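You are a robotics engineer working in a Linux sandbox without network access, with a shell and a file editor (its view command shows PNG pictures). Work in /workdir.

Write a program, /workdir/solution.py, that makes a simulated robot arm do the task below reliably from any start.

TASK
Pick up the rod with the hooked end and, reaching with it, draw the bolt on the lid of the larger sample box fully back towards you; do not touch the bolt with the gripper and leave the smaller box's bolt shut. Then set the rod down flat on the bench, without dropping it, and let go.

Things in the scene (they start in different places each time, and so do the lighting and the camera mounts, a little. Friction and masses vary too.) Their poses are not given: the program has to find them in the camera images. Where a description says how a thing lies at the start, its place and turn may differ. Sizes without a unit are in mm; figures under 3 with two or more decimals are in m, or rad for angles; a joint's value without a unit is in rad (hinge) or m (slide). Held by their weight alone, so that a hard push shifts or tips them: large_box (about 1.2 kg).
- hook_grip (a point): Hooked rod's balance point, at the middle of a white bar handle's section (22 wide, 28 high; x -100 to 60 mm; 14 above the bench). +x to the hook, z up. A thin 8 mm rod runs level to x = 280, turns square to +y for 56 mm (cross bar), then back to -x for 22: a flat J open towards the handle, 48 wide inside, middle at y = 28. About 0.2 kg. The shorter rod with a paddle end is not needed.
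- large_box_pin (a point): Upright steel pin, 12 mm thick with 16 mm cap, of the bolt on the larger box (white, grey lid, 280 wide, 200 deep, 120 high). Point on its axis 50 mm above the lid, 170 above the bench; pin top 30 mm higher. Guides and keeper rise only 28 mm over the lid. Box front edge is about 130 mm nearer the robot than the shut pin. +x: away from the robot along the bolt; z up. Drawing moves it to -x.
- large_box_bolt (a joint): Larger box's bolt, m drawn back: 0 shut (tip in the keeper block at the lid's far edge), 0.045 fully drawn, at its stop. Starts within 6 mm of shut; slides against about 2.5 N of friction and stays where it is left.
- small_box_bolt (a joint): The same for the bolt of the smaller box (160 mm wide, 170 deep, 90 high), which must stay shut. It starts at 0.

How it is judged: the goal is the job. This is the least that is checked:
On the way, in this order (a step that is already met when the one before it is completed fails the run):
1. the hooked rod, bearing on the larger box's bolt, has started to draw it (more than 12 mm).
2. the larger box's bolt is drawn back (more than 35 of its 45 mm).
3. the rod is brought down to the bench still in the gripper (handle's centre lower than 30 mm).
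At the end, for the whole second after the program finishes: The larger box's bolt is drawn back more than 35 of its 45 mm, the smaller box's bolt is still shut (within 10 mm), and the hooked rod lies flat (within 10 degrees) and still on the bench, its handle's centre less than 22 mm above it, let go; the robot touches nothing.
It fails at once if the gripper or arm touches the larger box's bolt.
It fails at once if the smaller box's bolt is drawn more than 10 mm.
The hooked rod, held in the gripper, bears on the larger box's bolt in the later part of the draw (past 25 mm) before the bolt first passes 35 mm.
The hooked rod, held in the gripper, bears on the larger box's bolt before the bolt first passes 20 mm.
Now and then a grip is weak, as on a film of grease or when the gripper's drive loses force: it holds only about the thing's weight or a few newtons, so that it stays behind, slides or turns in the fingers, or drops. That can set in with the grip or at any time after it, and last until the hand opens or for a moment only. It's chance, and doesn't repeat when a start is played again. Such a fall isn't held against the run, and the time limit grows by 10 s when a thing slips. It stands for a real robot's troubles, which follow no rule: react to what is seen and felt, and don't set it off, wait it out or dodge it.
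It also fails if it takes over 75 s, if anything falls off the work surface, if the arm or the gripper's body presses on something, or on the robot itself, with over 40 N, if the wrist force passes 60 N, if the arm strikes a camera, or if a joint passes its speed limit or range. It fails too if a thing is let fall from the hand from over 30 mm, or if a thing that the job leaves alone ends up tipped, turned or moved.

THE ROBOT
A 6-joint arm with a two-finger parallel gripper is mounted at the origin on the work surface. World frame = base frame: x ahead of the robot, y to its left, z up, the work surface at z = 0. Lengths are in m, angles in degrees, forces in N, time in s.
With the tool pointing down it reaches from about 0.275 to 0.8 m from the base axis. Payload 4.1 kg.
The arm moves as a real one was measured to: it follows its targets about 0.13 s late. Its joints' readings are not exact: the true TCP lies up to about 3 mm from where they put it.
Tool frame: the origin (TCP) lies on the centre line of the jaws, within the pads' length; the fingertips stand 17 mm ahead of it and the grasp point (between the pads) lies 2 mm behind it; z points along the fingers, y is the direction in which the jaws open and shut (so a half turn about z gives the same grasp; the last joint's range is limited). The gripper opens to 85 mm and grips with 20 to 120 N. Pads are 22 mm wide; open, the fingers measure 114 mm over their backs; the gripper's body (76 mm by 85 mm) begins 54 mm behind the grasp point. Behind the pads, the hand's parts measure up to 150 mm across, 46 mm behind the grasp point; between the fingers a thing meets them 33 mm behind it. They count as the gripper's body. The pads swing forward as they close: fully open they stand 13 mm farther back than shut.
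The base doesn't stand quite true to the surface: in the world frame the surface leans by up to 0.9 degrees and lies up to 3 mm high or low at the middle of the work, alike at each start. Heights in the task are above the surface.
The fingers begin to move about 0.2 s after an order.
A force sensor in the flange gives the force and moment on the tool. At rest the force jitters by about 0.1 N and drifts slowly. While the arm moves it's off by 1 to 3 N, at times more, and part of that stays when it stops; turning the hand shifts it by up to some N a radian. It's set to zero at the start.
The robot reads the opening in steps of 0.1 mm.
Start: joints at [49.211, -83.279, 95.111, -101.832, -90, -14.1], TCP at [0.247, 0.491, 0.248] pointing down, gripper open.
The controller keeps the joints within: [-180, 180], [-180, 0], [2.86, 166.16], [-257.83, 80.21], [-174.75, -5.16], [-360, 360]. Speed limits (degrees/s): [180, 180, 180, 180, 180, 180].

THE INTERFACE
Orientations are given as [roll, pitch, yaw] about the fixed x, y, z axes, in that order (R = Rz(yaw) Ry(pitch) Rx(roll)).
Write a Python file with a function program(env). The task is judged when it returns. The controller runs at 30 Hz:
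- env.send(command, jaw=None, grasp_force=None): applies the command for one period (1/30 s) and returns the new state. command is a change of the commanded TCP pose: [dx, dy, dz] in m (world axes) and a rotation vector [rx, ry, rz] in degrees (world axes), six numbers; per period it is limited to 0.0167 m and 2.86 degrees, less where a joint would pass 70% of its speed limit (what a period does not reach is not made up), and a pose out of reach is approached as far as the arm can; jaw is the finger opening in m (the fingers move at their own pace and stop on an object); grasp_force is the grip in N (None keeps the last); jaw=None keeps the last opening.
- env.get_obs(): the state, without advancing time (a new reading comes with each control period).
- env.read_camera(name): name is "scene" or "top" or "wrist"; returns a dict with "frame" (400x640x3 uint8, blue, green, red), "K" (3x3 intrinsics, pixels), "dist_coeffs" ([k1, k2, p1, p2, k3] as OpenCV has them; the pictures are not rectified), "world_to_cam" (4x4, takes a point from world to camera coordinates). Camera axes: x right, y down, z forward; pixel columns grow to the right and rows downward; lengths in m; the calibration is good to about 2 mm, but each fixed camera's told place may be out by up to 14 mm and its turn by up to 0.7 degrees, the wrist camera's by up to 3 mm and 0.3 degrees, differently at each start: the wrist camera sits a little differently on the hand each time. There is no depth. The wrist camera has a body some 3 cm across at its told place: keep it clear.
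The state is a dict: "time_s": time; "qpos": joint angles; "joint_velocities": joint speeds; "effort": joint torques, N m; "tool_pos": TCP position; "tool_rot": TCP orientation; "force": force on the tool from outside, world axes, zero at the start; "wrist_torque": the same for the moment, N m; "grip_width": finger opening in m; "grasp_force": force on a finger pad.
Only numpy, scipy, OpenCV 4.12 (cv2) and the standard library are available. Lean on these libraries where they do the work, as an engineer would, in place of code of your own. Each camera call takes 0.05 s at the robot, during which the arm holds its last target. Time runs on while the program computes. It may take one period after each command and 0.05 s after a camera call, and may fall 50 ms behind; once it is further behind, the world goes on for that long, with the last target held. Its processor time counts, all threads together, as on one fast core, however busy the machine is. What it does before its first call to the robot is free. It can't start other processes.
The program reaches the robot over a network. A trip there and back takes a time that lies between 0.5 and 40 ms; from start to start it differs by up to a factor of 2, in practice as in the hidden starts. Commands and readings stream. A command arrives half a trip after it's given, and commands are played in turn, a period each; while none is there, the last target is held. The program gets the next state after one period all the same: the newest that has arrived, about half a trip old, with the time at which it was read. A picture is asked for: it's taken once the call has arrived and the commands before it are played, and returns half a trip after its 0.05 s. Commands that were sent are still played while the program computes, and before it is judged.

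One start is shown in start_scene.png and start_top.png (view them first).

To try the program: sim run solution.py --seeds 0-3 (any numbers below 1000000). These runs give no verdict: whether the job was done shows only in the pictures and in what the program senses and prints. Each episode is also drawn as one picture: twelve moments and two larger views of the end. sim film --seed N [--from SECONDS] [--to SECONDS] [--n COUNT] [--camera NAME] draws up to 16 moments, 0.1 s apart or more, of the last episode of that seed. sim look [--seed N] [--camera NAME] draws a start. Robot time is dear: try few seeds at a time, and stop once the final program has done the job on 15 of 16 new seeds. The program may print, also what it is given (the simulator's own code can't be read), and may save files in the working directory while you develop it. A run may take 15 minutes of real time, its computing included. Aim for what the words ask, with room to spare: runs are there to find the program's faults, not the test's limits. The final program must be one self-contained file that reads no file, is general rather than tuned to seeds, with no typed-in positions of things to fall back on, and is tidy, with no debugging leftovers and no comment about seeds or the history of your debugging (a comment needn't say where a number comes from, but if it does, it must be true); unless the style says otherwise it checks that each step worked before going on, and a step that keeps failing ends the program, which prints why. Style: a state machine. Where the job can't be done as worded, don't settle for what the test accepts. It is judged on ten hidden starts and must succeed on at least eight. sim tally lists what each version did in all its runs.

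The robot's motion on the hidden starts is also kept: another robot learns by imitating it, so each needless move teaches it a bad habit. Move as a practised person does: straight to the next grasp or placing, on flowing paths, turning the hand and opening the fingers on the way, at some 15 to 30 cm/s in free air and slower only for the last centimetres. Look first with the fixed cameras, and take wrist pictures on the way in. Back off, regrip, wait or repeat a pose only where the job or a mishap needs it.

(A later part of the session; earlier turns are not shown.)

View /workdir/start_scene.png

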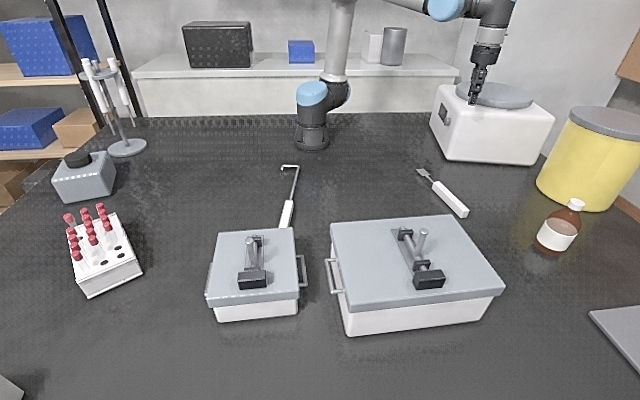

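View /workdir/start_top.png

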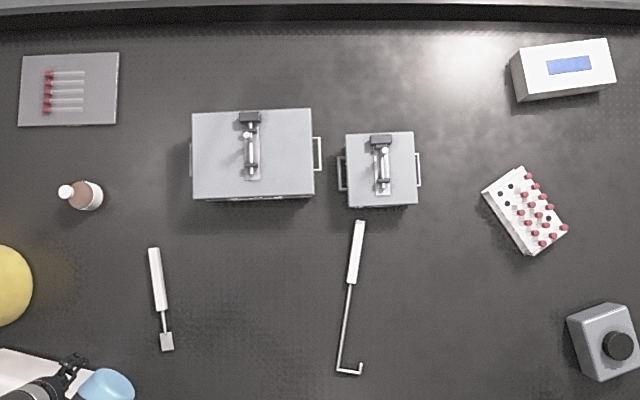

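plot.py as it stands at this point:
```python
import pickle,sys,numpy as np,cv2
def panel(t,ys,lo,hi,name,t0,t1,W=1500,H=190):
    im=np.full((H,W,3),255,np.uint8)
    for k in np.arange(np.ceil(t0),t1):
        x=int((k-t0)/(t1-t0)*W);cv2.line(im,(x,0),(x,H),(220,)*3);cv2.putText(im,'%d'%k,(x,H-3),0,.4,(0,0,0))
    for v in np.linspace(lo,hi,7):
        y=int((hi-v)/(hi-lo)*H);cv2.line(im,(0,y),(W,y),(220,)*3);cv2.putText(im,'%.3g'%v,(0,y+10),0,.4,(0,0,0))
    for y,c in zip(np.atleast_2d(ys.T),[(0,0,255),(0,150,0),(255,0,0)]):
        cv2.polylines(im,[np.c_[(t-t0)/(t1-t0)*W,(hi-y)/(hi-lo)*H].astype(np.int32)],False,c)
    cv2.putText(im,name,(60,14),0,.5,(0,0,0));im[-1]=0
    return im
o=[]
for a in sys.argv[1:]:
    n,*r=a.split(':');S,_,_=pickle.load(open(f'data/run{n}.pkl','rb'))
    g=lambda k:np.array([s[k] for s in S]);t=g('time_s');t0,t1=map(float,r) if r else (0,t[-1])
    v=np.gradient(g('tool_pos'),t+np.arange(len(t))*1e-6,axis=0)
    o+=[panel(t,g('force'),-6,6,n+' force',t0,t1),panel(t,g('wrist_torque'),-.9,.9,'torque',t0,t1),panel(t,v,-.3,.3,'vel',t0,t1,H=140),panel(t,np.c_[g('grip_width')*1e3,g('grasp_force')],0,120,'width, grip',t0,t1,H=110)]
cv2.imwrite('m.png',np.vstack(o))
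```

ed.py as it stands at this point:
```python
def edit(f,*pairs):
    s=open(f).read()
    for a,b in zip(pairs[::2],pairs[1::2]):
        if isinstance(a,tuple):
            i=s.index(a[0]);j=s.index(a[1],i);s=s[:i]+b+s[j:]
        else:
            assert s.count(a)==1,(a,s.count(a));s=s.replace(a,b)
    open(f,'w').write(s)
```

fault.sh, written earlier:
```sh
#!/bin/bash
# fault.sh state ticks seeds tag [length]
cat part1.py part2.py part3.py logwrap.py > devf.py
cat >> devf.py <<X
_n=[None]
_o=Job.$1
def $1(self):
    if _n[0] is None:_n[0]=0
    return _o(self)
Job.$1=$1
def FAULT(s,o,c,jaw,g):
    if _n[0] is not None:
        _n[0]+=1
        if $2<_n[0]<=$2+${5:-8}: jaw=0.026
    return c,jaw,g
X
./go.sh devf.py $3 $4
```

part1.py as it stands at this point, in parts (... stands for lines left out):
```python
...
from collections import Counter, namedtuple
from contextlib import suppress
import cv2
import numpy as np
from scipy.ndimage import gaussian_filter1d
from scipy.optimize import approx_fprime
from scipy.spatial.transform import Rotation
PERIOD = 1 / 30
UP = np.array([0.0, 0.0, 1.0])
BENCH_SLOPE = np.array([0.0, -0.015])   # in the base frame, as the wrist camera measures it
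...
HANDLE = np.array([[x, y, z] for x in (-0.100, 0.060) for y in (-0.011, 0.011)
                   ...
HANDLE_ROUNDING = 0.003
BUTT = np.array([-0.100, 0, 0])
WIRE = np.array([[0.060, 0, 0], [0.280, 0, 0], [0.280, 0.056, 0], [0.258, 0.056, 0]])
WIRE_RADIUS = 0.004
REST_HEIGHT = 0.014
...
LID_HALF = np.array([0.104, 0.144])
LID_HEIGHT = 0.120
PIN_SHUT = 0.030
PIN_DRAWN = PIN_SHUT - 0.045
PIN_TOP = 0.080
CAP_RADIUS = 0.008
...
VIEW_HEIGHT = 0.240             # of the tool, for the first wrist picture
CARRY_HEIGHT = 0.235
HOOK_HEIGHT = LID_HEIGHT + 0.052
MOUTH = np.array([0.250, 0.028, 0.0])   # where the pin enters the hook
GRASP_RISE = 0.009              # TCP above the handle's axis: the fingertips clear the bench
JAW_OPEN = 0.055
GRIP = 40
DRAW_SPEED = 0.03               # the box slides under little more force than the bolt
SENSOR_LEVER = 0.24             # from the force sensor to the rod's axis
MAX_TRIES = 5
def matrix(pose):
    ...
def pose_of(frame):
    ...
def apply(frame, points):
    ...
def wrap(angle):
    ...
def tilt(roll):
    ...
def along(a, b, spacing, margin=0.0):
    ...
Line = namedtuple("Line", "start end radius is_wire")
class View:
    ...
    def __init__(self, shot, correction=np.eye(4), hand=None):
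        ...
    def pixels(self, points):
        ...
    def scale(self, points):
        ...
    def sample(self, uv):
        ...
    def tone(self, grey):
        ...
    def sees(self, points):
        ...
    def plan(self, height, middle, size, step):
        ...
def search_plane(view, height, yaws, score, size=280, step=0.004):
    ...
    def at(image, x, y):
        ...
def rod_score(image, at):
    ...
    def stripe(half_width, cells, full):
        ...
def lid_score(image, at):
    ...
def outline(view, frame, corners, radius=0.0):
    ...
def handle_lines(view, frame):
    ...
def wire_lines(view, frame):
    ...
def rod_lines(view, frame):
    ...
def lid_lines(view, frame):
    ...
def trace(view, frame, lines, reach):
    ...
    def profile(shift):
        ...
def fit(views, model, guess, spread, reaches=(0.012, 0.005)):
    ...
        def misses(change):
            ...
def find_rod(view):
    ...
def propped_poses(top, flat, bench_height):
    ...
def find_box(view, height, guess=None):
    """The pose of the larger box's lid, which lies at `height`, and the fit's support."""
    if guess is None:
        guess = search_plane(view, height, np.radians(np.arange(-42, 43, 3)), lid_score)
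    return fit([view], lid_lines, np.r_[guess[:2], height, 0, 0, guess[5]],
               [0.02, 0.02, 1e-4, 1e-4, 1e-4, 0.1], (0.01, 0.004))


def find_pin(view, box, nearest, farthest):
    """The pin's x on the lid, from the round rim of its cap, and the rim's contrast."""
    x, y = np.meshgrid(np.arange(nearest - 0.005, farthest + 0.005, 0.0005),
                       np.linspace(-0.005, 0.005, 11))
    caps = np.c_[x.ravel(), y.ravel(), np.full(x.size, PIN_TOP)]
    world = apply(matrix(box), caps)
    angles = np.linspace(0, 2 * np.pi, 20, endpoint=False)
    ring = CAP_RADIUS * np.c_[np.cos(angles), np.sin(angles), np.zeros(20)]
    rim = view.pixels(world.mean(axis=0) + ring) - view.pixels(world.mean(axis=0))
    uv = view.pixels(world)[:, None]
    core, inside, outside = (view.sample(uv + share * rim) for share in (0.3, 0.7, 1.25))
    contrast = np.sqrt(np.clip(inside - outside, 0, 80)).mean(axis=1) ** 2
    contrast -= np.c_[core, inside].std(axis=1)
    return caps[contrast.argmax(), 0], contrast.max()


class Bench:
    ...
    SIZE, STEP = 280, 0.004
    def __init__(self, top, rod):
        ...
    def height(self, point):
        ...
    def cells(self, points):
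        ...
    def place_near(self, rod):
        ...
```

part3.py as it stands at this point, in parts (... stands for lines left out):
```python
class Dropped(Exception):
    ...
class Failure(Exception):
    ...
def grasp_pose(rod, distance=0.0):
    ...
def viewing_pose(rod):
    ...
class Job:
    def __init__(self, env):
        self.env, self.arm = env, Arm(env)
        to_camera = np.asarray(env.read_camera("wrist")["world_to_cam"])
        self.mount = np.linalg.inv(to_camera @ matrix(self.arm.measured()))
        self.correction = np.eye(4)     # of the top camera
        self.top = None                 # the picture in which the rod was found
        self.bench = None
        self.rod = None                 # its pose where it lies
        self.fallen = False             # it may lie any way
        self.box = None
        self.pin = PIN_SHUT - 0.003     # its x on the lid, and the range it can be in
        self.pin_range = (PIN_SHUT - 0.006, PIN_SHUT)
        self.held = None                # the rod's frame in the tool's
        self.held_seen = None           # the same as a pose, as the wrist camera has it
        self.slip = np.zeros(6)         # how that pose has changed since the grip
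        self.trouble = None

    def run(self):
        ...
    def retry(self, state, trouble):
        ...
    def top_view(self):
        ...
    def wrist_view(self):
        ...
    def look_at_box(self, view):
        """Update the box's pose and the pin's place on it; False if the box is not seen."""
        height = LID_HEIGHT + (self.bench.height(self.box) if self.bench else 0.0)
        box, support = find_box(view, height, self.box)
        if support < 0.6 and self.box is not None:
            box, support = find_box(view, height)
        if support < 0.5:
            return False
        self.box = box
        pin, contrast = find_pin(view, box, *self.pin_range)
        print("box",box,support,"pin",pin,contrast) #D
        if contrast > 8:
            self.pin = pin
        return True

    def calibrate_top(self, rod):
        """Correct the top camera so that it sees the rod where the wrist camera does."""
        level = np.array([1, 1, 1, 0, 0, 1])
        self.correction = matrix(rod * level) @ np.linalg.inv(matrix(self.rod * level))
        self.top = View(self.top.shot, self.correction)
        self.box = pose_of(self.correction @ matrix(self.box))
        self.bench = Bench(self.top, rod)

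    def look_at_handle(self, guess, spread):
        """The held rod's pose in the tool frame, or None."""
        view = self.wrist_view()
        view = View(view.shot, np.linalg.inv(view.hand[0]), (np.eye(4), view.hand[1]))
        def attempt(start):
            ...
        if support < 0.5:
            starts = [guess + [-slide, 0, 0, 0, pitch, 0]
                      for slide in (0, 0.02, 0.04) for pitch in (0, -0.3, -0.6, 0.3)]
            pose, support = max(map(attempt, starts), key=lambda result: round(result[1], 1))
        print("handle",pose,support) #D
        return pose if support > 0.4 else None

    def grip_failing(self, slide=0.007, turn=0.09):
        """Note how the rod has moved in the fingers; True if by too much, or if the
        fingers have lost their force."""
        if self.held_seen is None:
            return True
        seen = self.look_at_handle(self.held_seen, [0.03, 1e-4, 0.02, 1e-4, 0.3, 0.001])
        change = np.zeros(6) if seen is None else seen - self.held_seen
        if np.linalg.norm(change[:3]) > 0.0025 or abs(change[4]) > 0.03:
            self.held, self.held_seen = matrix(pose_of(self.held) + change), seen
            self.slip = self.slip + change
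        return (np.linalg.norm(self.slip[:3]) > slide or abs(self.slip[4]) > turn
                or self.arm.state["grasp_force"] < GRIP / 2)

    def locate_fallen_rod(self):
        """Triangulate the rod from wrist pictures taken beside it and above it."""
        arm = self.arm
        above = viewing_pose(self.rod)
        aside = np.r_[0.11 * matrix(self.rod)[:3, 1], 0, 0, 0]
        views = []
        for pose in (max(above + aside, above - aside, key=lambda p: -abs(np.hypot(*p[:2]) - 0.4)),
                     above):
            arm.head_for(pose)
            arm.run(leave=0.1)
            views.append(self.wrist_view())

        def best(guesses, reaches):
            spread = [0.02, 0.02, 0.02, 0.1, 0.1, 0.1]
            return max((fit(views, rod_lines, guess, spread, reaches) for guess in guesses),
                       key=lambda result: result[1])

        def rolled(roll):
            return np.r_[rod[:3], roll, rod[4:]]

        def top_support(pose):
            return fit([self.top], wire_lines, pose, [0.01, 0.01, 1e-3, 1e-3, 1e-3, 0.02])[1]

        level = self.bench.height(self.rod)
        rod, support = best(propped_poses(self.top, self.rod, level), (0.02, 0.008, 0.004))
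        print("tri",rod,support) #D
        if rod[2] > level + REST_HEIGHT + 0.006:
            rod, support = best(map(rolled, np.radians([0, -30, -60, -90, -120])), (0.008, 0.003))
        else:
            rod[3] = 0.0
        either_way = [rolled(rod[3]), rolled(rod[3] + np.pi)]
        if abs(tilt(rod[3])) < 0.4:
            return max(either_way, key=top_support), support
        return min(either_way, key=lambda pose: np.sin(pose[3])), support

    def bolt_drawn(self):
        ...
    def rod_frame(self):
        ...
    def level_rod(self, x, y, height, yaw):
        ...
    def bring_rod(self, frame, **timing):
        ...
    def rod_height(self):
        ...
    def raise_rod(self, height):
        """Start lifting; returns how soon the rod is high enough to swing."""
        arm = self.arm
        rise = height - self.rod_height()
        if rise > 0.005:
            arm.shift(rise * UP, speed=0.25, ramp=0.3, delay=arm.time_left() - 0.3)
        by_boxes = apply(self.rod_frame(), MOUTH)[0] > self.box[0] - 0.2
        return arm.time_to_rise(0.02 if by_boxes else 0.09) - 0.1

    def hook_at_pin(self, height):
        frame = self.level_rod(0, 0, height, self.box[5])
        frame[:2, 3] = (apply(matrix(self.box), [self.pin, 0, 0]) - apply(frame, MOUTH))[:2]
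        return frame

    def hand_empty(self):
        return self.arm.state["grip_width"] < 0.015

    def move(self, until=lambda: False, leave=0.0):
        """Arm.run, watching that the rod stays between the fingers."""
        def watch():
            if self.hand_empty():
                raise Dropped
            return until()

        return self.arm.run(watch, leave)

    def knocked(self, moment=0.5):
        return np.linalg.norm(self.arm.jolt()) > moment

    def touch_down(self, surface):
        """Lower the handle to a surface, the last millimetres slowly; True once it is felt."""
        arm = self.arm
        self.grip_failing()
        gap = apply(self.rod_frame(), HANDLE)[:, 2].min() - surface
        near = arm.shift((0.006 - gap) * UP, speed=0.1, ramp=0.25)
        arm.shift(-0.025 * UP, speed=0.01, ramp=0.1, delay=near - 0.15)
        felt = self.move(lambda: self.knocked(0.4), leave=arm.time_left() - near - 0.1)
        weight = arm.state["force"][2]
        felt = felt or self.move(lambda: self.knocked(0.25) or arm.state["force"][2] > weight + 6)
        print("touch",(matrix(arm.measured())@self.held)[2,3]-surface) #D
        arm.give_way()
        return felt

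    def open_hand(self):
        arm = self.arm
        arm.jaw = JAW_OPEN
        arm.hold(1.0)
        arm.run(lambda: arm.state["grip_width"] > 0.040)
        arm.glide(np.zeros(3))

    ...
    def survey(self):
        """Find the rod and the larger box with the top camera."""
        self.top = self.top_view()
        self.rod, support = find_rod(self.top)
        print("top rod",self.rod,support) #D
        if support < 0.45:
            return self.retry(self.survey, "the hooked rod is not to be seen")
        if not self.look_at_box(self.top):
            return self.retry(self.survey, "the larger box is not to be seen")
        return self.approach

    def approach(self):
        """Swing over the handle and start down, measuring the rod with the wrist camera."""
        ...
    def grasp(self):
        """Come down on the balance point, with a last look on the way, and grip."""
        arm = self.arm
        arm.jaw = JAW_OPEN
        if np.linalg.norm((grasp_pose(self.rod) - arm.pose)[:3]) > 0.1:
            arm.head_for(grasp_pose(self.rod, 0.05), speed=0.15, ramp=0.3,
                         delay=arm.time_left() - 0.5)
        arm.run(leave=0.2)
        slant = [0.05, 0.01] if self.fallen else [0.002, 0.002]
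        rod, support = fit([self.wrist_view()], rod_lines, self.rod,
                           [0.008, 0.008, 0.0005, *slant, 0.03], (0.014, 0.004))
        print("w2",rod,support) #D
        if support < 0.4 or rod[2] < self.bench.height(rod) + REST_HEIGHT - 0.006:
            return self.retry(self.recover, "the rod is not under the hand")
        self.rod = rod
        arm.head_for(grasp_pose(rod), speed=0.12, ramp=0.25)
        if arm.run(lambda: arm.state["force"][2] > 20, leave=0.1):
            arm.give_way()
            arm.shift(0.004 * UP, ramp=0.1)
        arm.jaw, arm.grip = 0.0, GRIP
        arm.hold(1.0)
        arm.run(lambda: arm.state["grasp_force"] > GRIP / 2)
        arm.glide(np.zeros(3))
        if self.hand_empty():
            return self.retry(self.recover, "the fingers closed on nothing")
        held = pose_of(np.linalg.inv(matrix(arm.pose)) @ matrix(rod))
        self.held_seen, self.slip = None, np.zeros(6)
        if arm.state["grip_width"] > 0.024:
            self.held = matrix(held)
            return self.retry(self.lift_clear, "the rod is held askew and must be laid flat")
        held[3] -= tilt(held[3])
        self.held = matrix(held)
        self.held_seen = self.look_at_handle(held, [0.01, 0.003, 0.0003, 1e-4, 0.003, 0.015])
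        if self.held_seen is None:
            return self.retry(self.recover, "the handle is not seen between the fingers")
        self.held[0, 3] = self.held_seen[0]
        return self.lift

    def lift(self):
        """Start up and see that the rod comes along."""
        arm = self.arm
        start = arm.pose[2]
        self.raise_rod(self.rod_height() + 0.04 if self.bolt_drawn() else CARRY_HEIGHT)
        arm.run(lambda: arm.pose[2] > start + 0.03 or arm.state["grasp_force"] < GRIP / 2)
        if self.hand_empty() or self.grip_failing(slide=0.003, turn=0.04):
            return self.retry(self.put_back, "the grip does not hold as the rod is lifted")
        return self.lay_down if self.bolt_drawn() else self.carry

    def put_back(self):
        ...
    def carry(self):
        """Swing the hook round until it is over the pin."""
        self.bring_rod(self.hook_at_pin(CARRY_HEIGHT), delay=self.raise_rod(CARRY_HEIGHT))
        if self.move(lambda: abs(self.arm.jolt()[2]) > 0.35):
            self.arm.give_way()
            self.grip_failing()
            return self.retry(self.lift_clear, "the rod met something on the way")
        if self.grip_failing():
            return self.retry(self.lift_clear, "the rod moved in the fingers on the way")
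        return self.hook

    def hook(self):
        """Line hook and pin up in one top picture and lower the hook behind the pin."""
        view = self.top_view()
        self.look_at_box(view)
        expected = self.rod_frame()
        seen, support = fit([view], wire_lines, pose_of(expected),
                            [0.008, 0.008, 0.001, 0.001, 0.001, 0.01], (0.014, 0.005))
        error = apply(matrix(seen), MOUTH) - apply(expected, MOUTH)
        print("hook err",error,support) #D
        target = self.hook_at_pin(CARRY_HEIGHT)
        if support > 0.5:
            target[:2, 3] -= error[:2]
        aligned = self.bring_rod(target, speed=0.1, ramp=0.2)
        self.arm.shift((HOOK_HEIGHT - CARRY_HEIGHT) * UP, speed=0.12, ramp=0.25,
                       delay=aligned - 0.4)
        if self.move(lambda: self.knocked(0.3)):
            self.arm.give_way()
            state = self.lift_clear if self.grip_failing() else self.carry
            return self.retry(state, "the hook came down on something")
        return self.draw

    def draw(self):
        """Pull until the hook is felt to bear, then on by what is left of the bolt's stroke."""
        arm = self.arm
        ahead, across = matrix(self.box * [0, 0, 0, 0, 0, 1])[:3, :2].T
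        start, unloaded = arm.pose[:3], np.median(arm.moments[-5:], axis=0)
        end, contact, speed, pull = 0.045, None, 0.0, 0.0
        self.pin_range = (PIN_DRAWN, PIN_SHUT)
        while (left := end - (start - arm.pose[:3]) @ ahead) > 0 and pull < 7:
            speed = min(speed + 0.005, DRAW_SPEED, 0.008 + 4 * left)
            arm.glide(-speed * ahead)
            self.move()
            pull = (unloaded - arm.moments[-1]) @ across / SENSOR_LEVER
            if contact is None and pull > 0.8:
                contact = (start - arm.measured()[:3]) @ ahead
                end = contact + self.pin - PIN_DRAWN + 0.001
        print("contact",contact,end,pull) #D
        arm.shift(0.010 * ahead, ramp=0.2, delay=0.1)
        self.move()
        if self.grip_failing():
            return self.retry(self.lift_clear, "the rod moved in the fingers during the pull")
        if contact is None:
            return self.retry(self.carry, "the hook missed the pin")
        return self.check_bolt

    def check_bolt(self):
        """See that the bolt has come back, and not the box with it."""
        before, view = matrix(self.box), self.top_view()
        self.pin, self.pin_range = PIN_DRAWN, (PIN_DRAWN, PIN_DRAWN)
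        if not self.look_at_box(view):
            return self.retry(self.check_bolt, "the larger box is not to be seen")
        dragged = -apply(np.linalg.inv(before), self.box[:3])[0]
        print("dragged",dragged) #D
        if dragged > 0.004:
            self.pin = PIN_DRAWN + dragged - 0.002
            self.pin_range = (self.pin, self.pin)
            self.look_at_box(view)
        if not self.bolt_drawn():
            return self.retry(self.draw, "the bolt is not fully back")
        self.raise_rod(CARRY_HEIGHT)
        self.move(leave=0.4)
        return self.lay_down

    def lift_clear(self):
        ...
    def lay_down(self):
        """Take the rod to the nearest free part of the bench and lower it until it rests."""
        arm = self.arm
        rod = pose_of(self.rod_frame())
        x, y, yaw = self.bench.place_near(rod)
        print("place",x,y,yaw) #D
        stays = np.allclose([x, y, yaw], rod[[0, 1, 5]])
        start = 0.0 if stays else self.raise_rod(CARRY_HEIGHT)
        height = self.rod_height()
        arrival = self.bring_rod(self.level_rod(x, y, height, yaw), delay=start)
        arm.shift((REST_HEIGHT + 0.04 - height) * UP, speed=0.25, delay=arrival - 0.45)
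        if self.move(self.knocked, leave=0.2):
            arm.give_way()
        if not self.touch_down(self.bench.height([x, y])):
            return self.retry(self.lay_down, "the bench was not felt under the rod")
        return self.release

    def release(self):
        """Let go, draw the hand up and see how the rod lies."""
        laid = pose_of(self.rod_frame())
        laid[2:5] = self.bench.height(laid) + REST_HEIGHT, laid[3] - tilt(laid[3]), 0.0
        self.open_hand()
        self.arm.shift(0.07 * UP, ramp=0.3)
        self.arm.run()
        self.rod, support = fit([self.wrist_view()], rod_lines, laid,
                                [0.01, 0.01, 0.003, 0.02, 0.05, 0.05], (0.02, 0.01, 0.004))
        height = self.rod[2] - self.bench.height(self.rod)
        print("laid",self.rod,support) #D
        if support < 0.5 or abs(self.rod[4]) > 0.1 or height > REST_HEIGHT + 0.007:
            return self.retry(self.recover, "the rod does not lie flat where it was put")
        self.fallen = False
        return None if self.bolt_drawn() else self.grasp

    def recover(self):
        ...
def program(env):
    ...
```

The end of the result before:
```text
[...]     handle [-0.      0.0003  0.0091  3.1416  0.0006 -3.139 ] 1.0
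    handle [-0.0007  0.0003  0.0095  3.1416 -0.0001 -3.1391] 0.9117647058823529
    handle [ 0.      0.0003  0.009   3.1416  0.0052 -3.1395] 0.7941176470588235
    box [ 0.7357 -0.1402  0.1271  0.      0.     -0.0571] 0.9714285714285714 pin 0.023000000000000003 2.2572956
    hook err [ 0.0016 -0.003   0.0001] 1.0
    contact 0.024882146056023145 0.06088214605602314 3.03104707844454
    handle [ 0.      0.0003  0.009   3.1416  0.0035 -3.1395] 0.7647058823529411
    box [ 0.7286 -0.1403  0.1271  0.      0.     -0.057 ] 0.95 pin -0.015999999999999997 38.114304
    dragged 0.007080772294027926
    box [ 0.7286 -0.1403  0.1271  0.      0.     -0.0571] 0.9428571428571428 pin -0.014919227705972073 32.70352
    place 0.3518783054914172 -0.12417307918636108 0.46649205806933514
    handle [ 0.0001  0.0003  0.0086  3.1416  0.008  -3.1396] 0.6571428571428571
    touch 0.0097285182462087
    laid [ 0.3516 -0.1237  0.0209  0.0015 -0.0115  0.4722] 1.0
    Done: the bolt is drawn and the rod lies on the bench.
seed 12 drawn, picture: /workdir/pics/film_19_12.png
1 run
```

```bash
cd /workdir; python3 plot.py f8:14:24 f12:13:25 f10:16:26; sim film --seed 12 --from 14 --to 23 --n 16 --camera scene
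```

View /workdir/m.png

```text
picture: /workdir/pics/part_0_12.png
```

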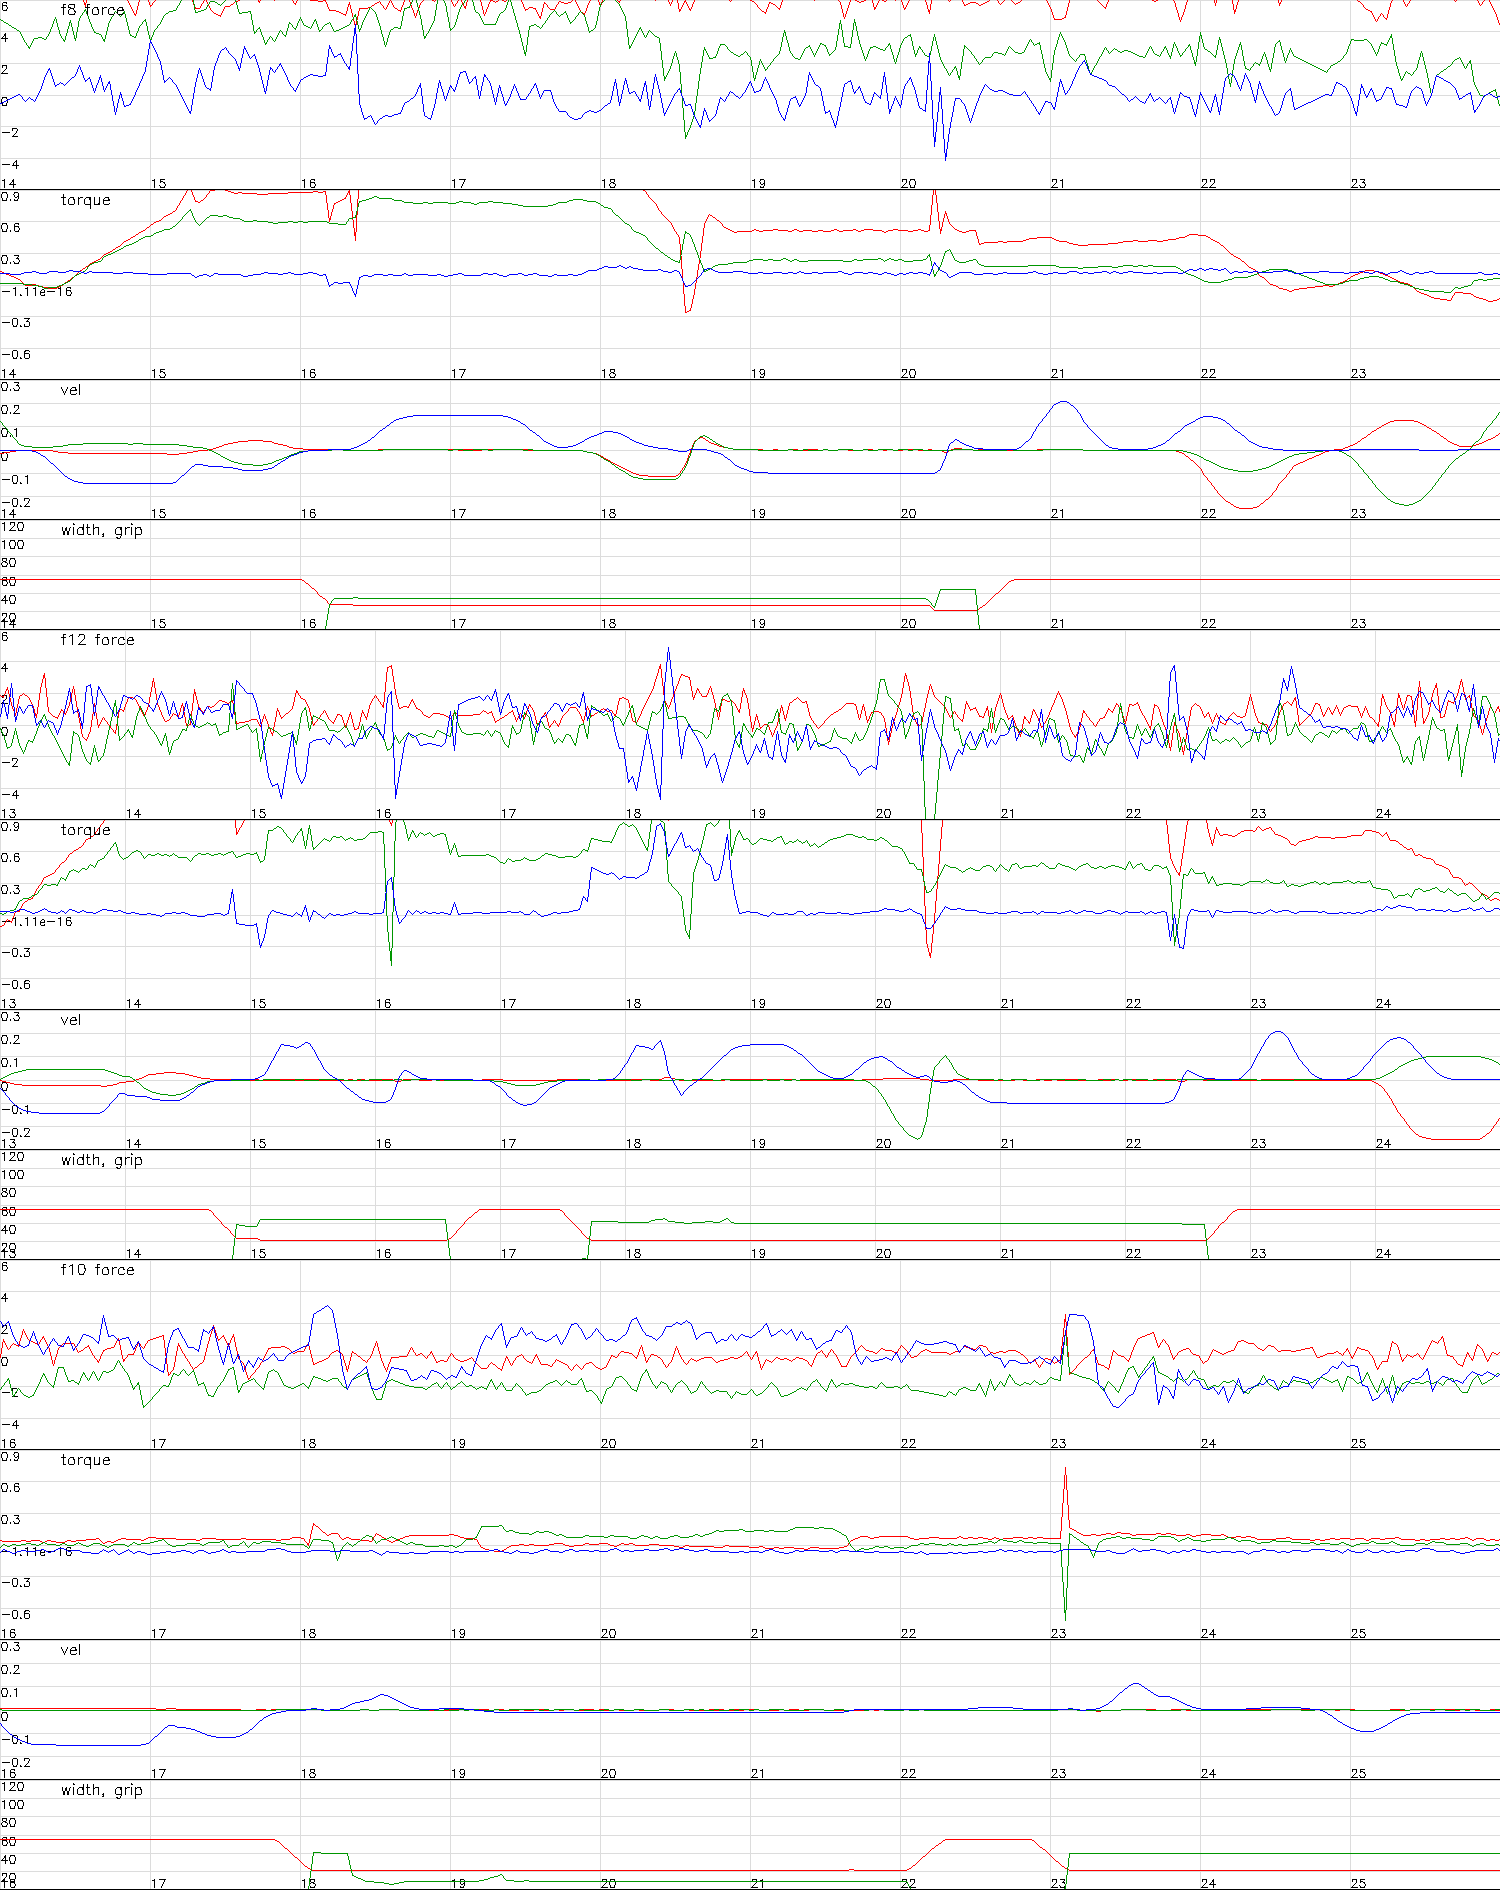

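View /workdir/pics/part_0_12.png

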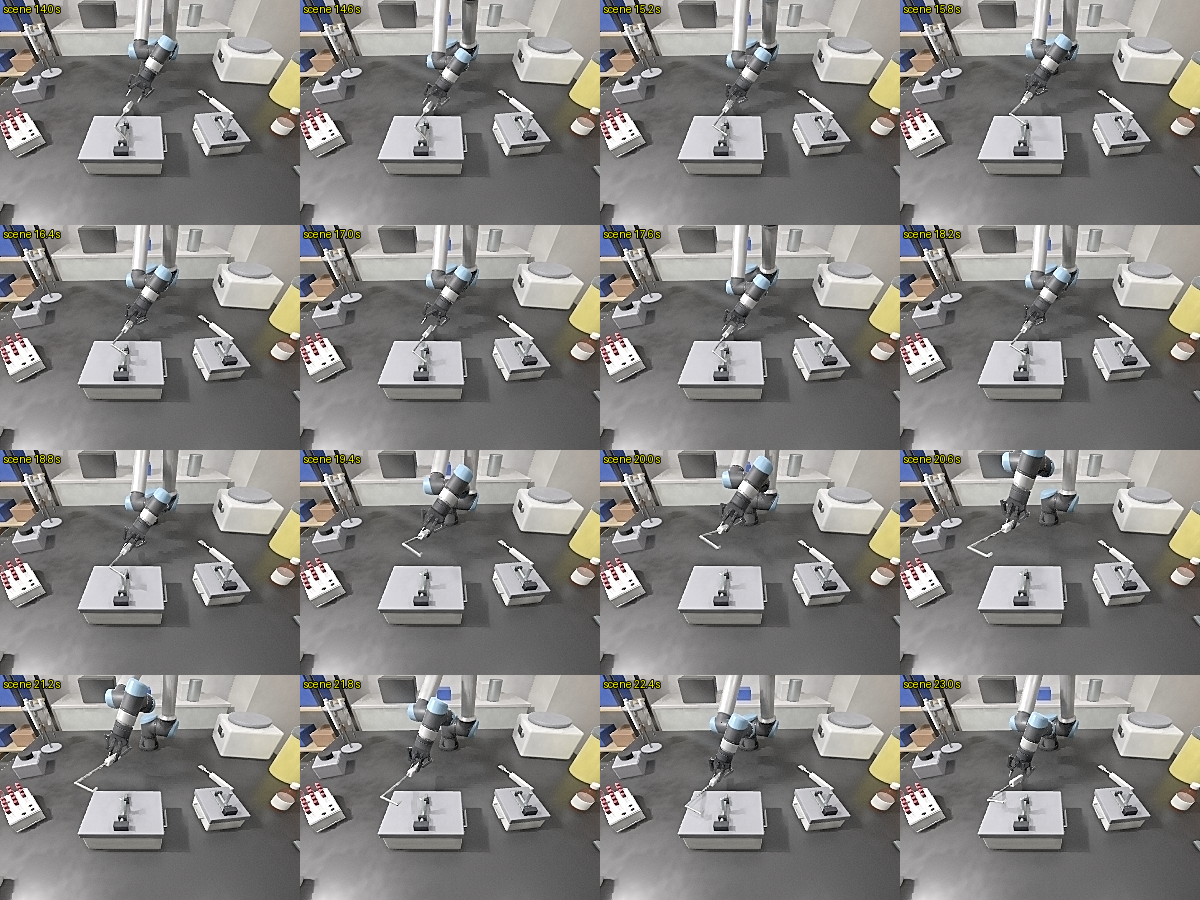

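```bash
cd /workdir; python3 - <<'E'
from ed import edit
edit('part1.py',
"def find_pin(view, box, nearest, farthest):","def find_pin(view, box, expected):",
"nearest - 0.005, farthest + 0.005","PIN_DRAWN - 0.004, PIN_SHUT + 0.004",
"    return caps[contrast.argmax(), 0], contrast.max()","    best = (contrast - 200 * np.abs(caps[:, 0] - expected)).argmax()\n    return caps[best, 0], contrast[best]")
edit('part3.py',
("        self.pin = PIN_SHUT - 0.003","        self.held = None"),"        self.pin = PIN_SHUT             # its x on the lid\n",
"*self.pin_range)","self.pin)",
'''        return (np.linalg.norm(self.slip[:3]) > slide or abs(self.slip[4]) > turn
                or self.arm.state["grasp_force"] < GRIP / 2)
''','''        return (np.linalg.norm(self.slip[:3]) > slide or abs(self.slip[4]) > turn
                or self.grip_slack())
''',
("        if rod[2] > level + REST_HEIGHT + 0.006","        either_way"),'''        if rod[2] > level + REST_HEIGHT + 0.003:
            rod, support = best(map(rolled, np.radians([0, -30, -60, -90, -120])), (0.008, 0.003))
        else:
            rod[2:5] = level + REST_HEIGHT, 0.0, 0.0
''',
"    def move(self",'''    def grip_slack(self):
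        return self.arm.state["grasp_force"] < GRIP / 2

    def move(self''',
("    def touch_down","    def open_hand"),'''    def gap_to_bench(self):
        corners = apply(self.rod_frame(), HANDLE)
        return corners[:, 2].min() - self.bench.height(corners.mean(axis=0))

    def touch_down(self):
        """Lower the rod, the last millimetres slowly; True once it rests on the bench."""
        arm = self.arm
        self.grip_failing()
        near = arm.shift(min(0.0, 0.006 - self.gap_to_bench()) * UP, speed=0.1, ramp=0.25)
        arm.shift(-0.015 * UP, speed=0.01, ramp=0.1, delay=near - 0.15)
        felt = self.move(lambda: self.knocked(0.4), leave=arm.time_left() - near - 0.1)
        weight = arm.state["force"][2]
        felt = felt or self.move(lambda: self.knocked(0.25) or arm.state["force"][2] > weight + 6)
        arm.give_way()
        print("touch",felt,self.gap_to_bench()) #D
        # The bench pushes a weakly held rod up between the fingers without being felt.
        return (felt or self.grip_failing()) and self.gap_to_bench() < 0.012

''',
"        self.rod, support = find_rod(self.top)\n",'''        if not self.look_at_box(self.top):
            return self.retry(self.survey, "the larger box is not to be seen")
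        if self.bench:
            self.top.grey -= self.bench.lookalikes
        self.rod, support = find_rod(self.top)
''',
("        if support < 0.45:","        return self.approach"),'''        if support < 0.3:
            return self.retry(self.survey, "the hooked rod is not to be seen")
''',
"support < 0.4 or rod[2] < self.bench.height(rod) + REST_HEIGHT - 0.006","support < 0.4",
("        held = pose_of(np.linalg.inv(matrix(arm.pose))","        if self.held_seen is None:\n            return self.retry"),'''        self.held = np.linalg.inv(matrix(arm.pose)) @ matrix(rod)
        self.held_seen, self.slip = None, np.zeros(6)
        if self.rod_height() > REST_HEIGHT + 0.01 or not self.square_up():
            return self.retrieve
        self.held_seen = self.look_at_handle(pose_of(self.held),
                                             [0.01, 0.003, 0.0003, 1e-4, 0.003, 0.015])
''',
"    def grip_failing(",'''    def square_up(self):
        """True if the opening shows that the jaws lie flat on the handle's sides."""
        if self.arm.state["grip_width"] > 0.023:
            return False
        held = pose_of(self.held)
        held[3] -= tilt(held[3])
        self.held = matrix(held)
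        return True

    def grip_failing(''',
'''start + 0.03 or arm.state["grasp_force"] < GRIP / 2)''',"start + 0.03 or self.grip_slack())",
"slide=0.003, turn=0.04","slide=0.004, turn=0.06",
("        arm = self.arm\n        arm.brake()\n        if not self.hand_empty","    def hook(self"),'''        self.arm.brake()
        with suppress(Dropped):
            if not self.hand_empty() and not self.touch_down():
                return self.retry(self.put_back, "the rod has not reached the bench")
        self.arm.brake()
        self.open_hand()
        self.arm.head_for(grasp_pose(self.rod, 0.04), ramp=0.2)
        return self.grasp

    def retrieve(self):
        """Lift a rod that lay propped up or askew, to lay it flat and grip it properly."""
        self.arm.shift((CARRY_HEIGHT - self.rod_height()) * UP, speed=0.18)
        self.move()
        self.square_up()
        return self.lay_down

    def carry(self):
        """Swing the hook round until it is over the pin."""
        self.bring_rod(self.hook_at_pin(CARRY_HEIGHT), delay=self.raise_rod(CARRY_HEIGHT))
        if self.move(lambda: self.grip_slack() or abs(self.arm.jolt()[2]) > 0.35):
            self.arm.brake()
            state = self.lay_down if self.grip_failing() else self.carry
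            return self.retry(state, "the grip slackened or the rod met something on the way")
        if self.grip_failing():
            return self.retry(self.lift_clear, "the rod moved in the fingers on the way")
        return self.hook

''',
("        end, contact, speed, pull","        self.raise_rod(CARRY_HEIGHT)\n        self.move(leave=0.4)"),'''        end, contact, speed, travel = 0.045, None, 0.0, 0.0
        while travel < end and not self.grip_slack():
            speed = min(speed + 0.005, DRAW_SPEED, 0.008 + 4 * (end - travel))
            travel += speed * PERIOD
            arm.glide(-speed * ahead)
            self.move()
            pull = (unloaded - arm.moments[-4:]) @ across / SENSOR_LEVER
            if contact is None and pull[-1] > 0.8:
                contact = (start - arm.measured()[:3]) @ ahead
                end = contact + self.pin - PIN_DRAWN + 0.001
            if pull[-1] > 7 or (contact is not None and pull.max() < 0.5):
                break
        print("contact",contact,end,travel,pull) #D
        if contact is not None:
            self.pin -= travel - contact
        arm.shift(min(travel, 0.010) * ahead, ramp=0.2, delay=0.1)
        self.move()
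        grip_before = self.held[0, 3]
        failing = self.grip_failing()
        self.pin = min(self.pin + grip_before - self.held[0, 3], PIN_SHUT)
        if failing:
            return self.retry(self.lift_clear, "the grip gave way during the pull")
        if contact is None:
            return self.retry(self.carry, "the hook did not meet the pin")
        return self.check_bolt

    def check_bolt(self):
        """See that the bolt has come back, rather than the box, and lift the hook off."""
        if not self.look_at_box(self.top_view()):
            return self.retry(self.check_bolt, "the larger box is not to be seen")
        if not self.bolt_drawn():
            return self.retry(self.draw, "the bolt is not fully back")
''',
"        self.box = box\n",'''        if self.box is not None:
            self.pin -= apply(np.linalg.inv(matrix(self.box)), box[:3])[0]
            self.pin = np.clip(self.pin, PIN_DRAWN, PIN_SHUT)
        self.box = box
''',
"        self.box = pose_of(self.correction @ matrix(self.box))\n        self.bench = Bench(self.top, rod)\n",
'''        self.bench = Bench(self.top, rod)
        box = pose_of(self.correction @ matrix(self.box))
        ray = box[:3] - self.top.centre
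        box[:3] += ray * (self.bench.height(box) + LID_HEIGHT - box[2]) / ray[2]
        self.box = box
''',
("        stays = np.allclose","        return self.release"),'''        close_by = np.hypot(x - rod[0], y - rod[1]) < 0.04 and np.isclose(yaw, rod[5])
        start = 0.0 if close_by else self.raise_rod(CARRY_HEIGHT)
        height = self.rod_height()
        arrival = self.bring_rod(self.level_rod(x, y, height, yaw), delay=start)
        arm.shift((REST_HEIGHT + 0.04 - height) * UP, speed=0.25, delay=arrival - 0.45)
        self.move(leave=0.2)
        if not self.touch_down():
            return self.retry(self.lay_down, "the rod has not reached the bench")
''',
"    def knocked(self, moment=0.5)","    def knocked(self, moment)",
"        laid = pose_of(self.rod_frame())\n","        was_square = self.square_up()\n        laid = pose_of(self.rod_frame())\n",
"        return None if self.bolt_drawn() else self.grasp",'''        if self.trouble:
            self.look_at_box(self.top_view())
        return None if self.bolt_drawn() and was_square else self.grasp''',
)
E
./fault.sh draw 35 8 f;  ./fault.sh hook 1 12 f; ./fault.sh lift 3 11 f
```

```text
seed 8: ran (33.99 s, 0.4 s of it while the program computed)
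  peaks (forces smoothed over 0.04 s; joint_speed as a share of its limit): {'wrist_N': 11.07, 'joint_speed': 0.38}
  printed:
    box [ 0.7016  0.1956  0.12    0.     -0.      0.0866] 0.9214285714285714 pin 0.029000000000000043 45.548557
    top rod [ 0.5024 -0.1766  0.0233  0.0002  0.0001  3.376 ] 1.0
    w1 [ 0.501  -0.1688  0.0205  0.0048  0.0007  3.3926] 0.9710144927536232
    w2 [ 0.5003 -0.1685  0.0206  0.0055  0.0008  3.3907] 1.0
    handle [-0.0005  0.0009  0.009  -3.1416  0.0003 -3.1414] 1.0
    handle [-0.0006  0.0009  0.009  -3.1416  0.0044 -3.1414] 1.0
    handle [-0.0006  0.0009  0.0084 -3.1416  0.0116 -3.1418] 0.9705882352941176
    box [ 0.6936  0.2066  0.1209  0.     -0.      0.1026] 0.9071428571428571 pin 0.029500000000000044 28.183882
    hook err [-0.0058 -0.0036 -0.0001] 1.0
    contact 0.021750888793592632 0.06725088879359267 0.03950000000000003 [2.8409 2.7985 2.7989 0.1179]
    10.7 s: the rod slipped out of the fingers
    box [ 0.6936  0.2063  0.1209 -0.     -0.      0.104 ] 0.9285714285714286 pin 0.01400000000000003 68.57937
    top rod [ 0.4595  0.1991 -0.0031 -0.0023  0.0004  0.1009] 0.6407766990291263
    tri [ 0.4628  0.1923  0.0544 -0.9154 -0.4348  0.0095] 1.0
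    w1 [ 0.4625  0.1922  0.0554 -1.0073 -0.4393  0.0096] 0.9642857142857143
    w2 [ 0.4617  0.1928  0.0555 -1.1064 -0.4372 -0.0084] 0.9814814814814815
    place 0.3867431305437528 0.11782269100599096 -0.5319930220154444
    touch True -0.006576398508412779
    laid [ 0.385   0.1158  0.0162  0.0121 -0.0204 -0.5254] 1.0
    box [ 0.6936  0.2064  0.1209 -0.     -0.      0.1027] 0.9214285714285714 pin 0.01400000000000003 52.892796
    w2 [ 0.385   0.1159  0.0162  0.0122 -0.0205 -0.5248] 1.0
    handle [-0.0003  0.0009  0.0091 -3.1416  0.0007 -3.1451] 1.0
    handle [-0.0003  0.0008  0.009  -3.1416  0.0073 -3.1453] 1.0
    handle [-0.0004  0.0008  0.009  -3.1416  0.0104 -3.1455] 0.8823529411764706
    box [ 0.6937  0.2066  0.1209  0.     -0.      0.1025] 0.9071428571428571 pin 0.01400000000000003 32.97913
    hook err [-0.0076 -0.0038 -0.0001] 1.0
    contact 0.02275253535036266 0.052752535350362686 0.05301868828854261 [4.1898 2.5357 2.7383 2.7831]
    handle [-0.0003  0.0008  0.0089 -3.1416  0.0143 -3.1454] 0.8235294117647058
    box [ 0.6908  0.2057  0.1209 -0.     -0.      0.1027] 0.9214285714285714 pin -0.013999999999999995 69.00253
    place 0.3766066013391743 0.10398288165600045 -0.595590068185636
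    handle [-0.0003  0.0008  0.0091 -3.1416  0.012  -3.1455] 0.9411764705882353
    touch True 0.0007800626799813904
    laid [ 0.3768  0.1044  0.0169  0.0071 -0.0151 -0.5995] 1.0
    box [ 0.6907  0.2058  0.1209 -0.     -0.      0.1033] 0.9142857142857143 pin -0.013999999999999995 62.264034
    Done: the bolt is drawn and the rod lies on the bench.
seed 8 drawn, picture: /workdir/pics/film_20_8.png
1 run
seed 12: ran (32.51 s, 0.38 s of it while the program computed)
  peaks (forces smoothed over 0.04 s; joint_speed as a share of its limit): {'wrist_N': 11.01, 'joint_speed': 0.46}
  printed:
    box [ 0.7351 -0.1375  0.12    0.      0.     -0.0815] 0.95 pin 0.02400000000000004 41.244564
    top rod [ 0.4936 -0.2177  0.0071  0.0007  0.0011  3.1148] 0.9902912621359223
    w1 [ 0.4944 -0.2249  0.0222  0.0072  0.0009  3.1364] 0.927536231884058
    w2 [ 0.4937 -0.2252  0.0226  0.0086  0.001   3.1369] 1.0
    handle [-0.0006  0.0018  0.0089 -3.1416 -0.0002 -3.1428] 0.9705882352941176
    handle [-0.0006  0.0018  0.0086 -3.1416  0.0027 -3.1427] 1.0
    handle [-0.0008  0.0018  0.0085 -3.1416  0.0022 -3.1432] 0.9411764705882353
    box [ 0.7358 -0.1403  0.127   0.      0.     -0.0586] 0.9642857142857143 pin 0.02500000000000004 29.08315
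    hook err [-0.001  -0.0031  0.    ] 0.9767441860465116
    8.9 s: the rod slipped out of the fingers
    box [ 0.7357 -0.1403  0.127   0.      0.     -0.0583] 0.9357142857142857 pin 0.020000000000000035 44.972458
    top rod [ 0.5024 -0.1525  0.0057  0.0004 -0.0002  6.1593] 0.6796116504854369
    tri [ 0.5033 -0.1418  0.0641 -1.0584 -0.4558 -0.1009] 0.9829059829059829
    w1 [ 0.503  -0.1417  0.0645 -1.0081 -0.4616 -0.0995] 0.9913793103448276
    w2 [ 0.5017 -0.1387  0.0643 -0.934  -0.4627 -0.1073] 0.8297872340425532
    place 0.4266600685557858 -0.03874564825560209 0.4163078293457449
    touch True -0.002660483966494178
    laid [ 0.4267 -0.0415  0.0204  0.0084 -0.0187  0.4225] 1.0
    box [ 0.7357 -0.1403  0.127   0.      0.     -0.0577] 0.9714285714285714 pin 0.020500000000000036 31.193363
    w2 [ 0.4267 -0.0417  0.0205  0.0084 -0.0187  0.4233] 1.0
    handle [-0.0004  0.0017  0.0091  3.1416  0.0007  3.136 ] 1.0
    handle [-0.0003  0.0016  0.0091  3.1416  0.0069  3.1359] 1.0
    handle [-0.0003  0.0016  0.0096  3.1416  0.0027  3.1357] 0.8529411764705882
    box [ 0.7357 -0.1403  0.127   0.      0.     -0.0582] 0.9642857142857143 pin 0.022000000000000037 18.402077
    hook err [-0.0044  0.0037  0.    ] 0.9767441860465116
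    contact 0.025858732253402347 0.06385873225340238 0.06409949694052049 [2.6773 2.767  2.9342 3.0179]
    handle [-0.0003  0.0016  0.0095  3.1416  0.0017  3.1358] 0.7428571428571429
    box [ 0.7333 -0.1405  0.127   0.      0.     -0.0583] 0.9357142857142857 pin -0.016499999999999997 51.415516
    place 0.4068005196822433 -0.05551750255334545 0.46537873596070123
    handle [-0.0003  0.0016  0.0093  3.1416  0.0049  3.1355] 0.9117647058823529
    touch True 0.0010760039368979124
    laid [ 0.4062 -0.0553  0.0203  0.0033 -0.0186  0.4621] 1.0
    box [ 0.7334 -0.1405  0.127   0.      0.     -0.0577] 0.9785714285714285 pin -0.016499999999999997 18.856915
    Done: the bolt is drawn and the rod lies on the bench.
seed 12 drawn, picture: /workdir/pics/film_21_12.png
1 run
seed 11: ran (32.52 s, 0.56 s of it while the program computed)
  peaks (forces smoothed over 0.04 s; joint_speed as a share of its limit): {'wrist_N': 4.85, 'joint_speed': 0.62}
  printed:
    box [ 0.6586  0.2356  0.12    0.      0.     -0.0479] 0.8214285714285714 pin 0.02700000000000004 36.179604
    top rod [ 0.4458 -0.2379  0.0195  0.0003  0.0006  2.8966] 0.9902912621359223
    w1 [ 0.4579 -0.2371  0.0195  0.0063  0.001   2.9069] 0.9859154929577465
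    w2 [ 0.4571 -0.2357  0.0191  0.0066  0.0012  2.9065] 0.9016393442622951
    handle [-0.0006  0.0026  0.009  -3.1416  0.0001  3.1419] 1.0
    handle [-0.0005  0.0026  0.0086 -3.1416  0.0083  3.142 ] 1.0
    handle [-0.0079  0.0026  0.0165 -3.1416 -0.1375  3.1419] 0.07058823529411766
    5.7 s: the grip slackened or the rod met something on the way
    place 0.4065670111756338 -0.28556644644219875 2.906549128161111
    5.8 s: the rod slipped out of the fingers
    box [ 0.6661  0.2394  0.1184  0.      0.     -0.0385] 0.8285714285714286 pin 0.02700000000000004 38.326885
    top rod [ 0.4572 -0.2476  0.0184  0.0005  0.0005  2.9321] 0.8640776699029126
    tri [ 0.4563 -0.2477  0.008  -1.5052  0.0091  2.9325] 0.8382352941176471
    w1 [ 0.4563 -0.2477  0.0197  3.1416  0.      2.9325] 0.8382352941176471
    w2 [ 0.4558 -0.246   0.0197  3.1408 -0.0017  2.9358] 0.9056603773584906
    handle [-0.0003  0.0028  0.009   0.      0.0001 -3.1433] 1.0
    handle [-0.0002  0.0028  0.0082  0.      0.0171 -3.1432] 1.0
    handle [-0.      0.0028  0.0087  0.      0.0201 -3.1432] 1.0
    box [ 0.6662  0.2392  0.1184  0.      0.     -0.0383] 0.7642857142857142 pin 0.02700000000000004 37.83051
    hook err [-0.0102 -0.0021 -0.    ] 0.627906976744186
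    contact None 0.045 0.04520699212958676 [-0.065  -0.028  -0.0247  0.0095]
    handle [-0.0001  0.0028  0.0089  0.      0.0195 -3.1433] 1.0
    18.3 s: the hook did not meet the pin
    handle [-0.0001  0.0028  0.0087  0.      0.0188 -3.1432] 1.0
    box [ 0.6661  0.2395  0.1184  0.      0.     -0.0383] 0.7285714285714285 pin 0.02650000000000004 37.996506
    hook err [-0.0108 -0.0032 -0.    ] 0.6046511627906976
    contact None 0.045 0.04520699212958676 [-0.0694 -0.1044 -0.0956 -0.1022]
    handle [ 0.      0.0028  0.0091  0.      0.0173 -3.1433] 1.0
    22.5 s: the hook did not meet the pin
    handle [-0.0001  0.0028  0.0088  0.      0.0173 -3.1433] 1.0
    box [ 0.6661  0.2395  0.1184  0.      0.     -0.0379] 0.7285714285714285 pin 0.02650000000000004 36.886395
    hook err [-0.0105 -0.0031 -0.    ] 0.7209302325581395
    contact None 0.045 0.04520699212958676 [-0.0415 -0.0346 -0.0808 -0.0257]
    handle [-0.      0.0028  0.009   0.      0.0192 -3.1433] 1.0
    26.8 s: the hook did not meet the pin
    handle [-0.0001  0.0028  0.0088  0.      0.0143 -3.1432] 1.0
    box [ 0.6661  0.2395  0.1184  0.      0.     -0.038 ] 0.7285714285714285 pin 0.02650000000000004 37.055927
    hook err [-0.0096 -0.0031 -0.    ] 0.7441860465116279
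    contact None 0.045 0.04520699212958676 [-0.0946 -0.0621 -0.0468 -0.044 ]
    handle [-0.      0.0028  0.009   0.      0.0179 -3.1433] 1.0
    31.0 s: the hook did not meet the pin
    Stopped: 'carry' keeps failing: the hook did not meet the pin
seed 11 drawn, picture: /workdir/pics/film_22_11.png
1 run
```

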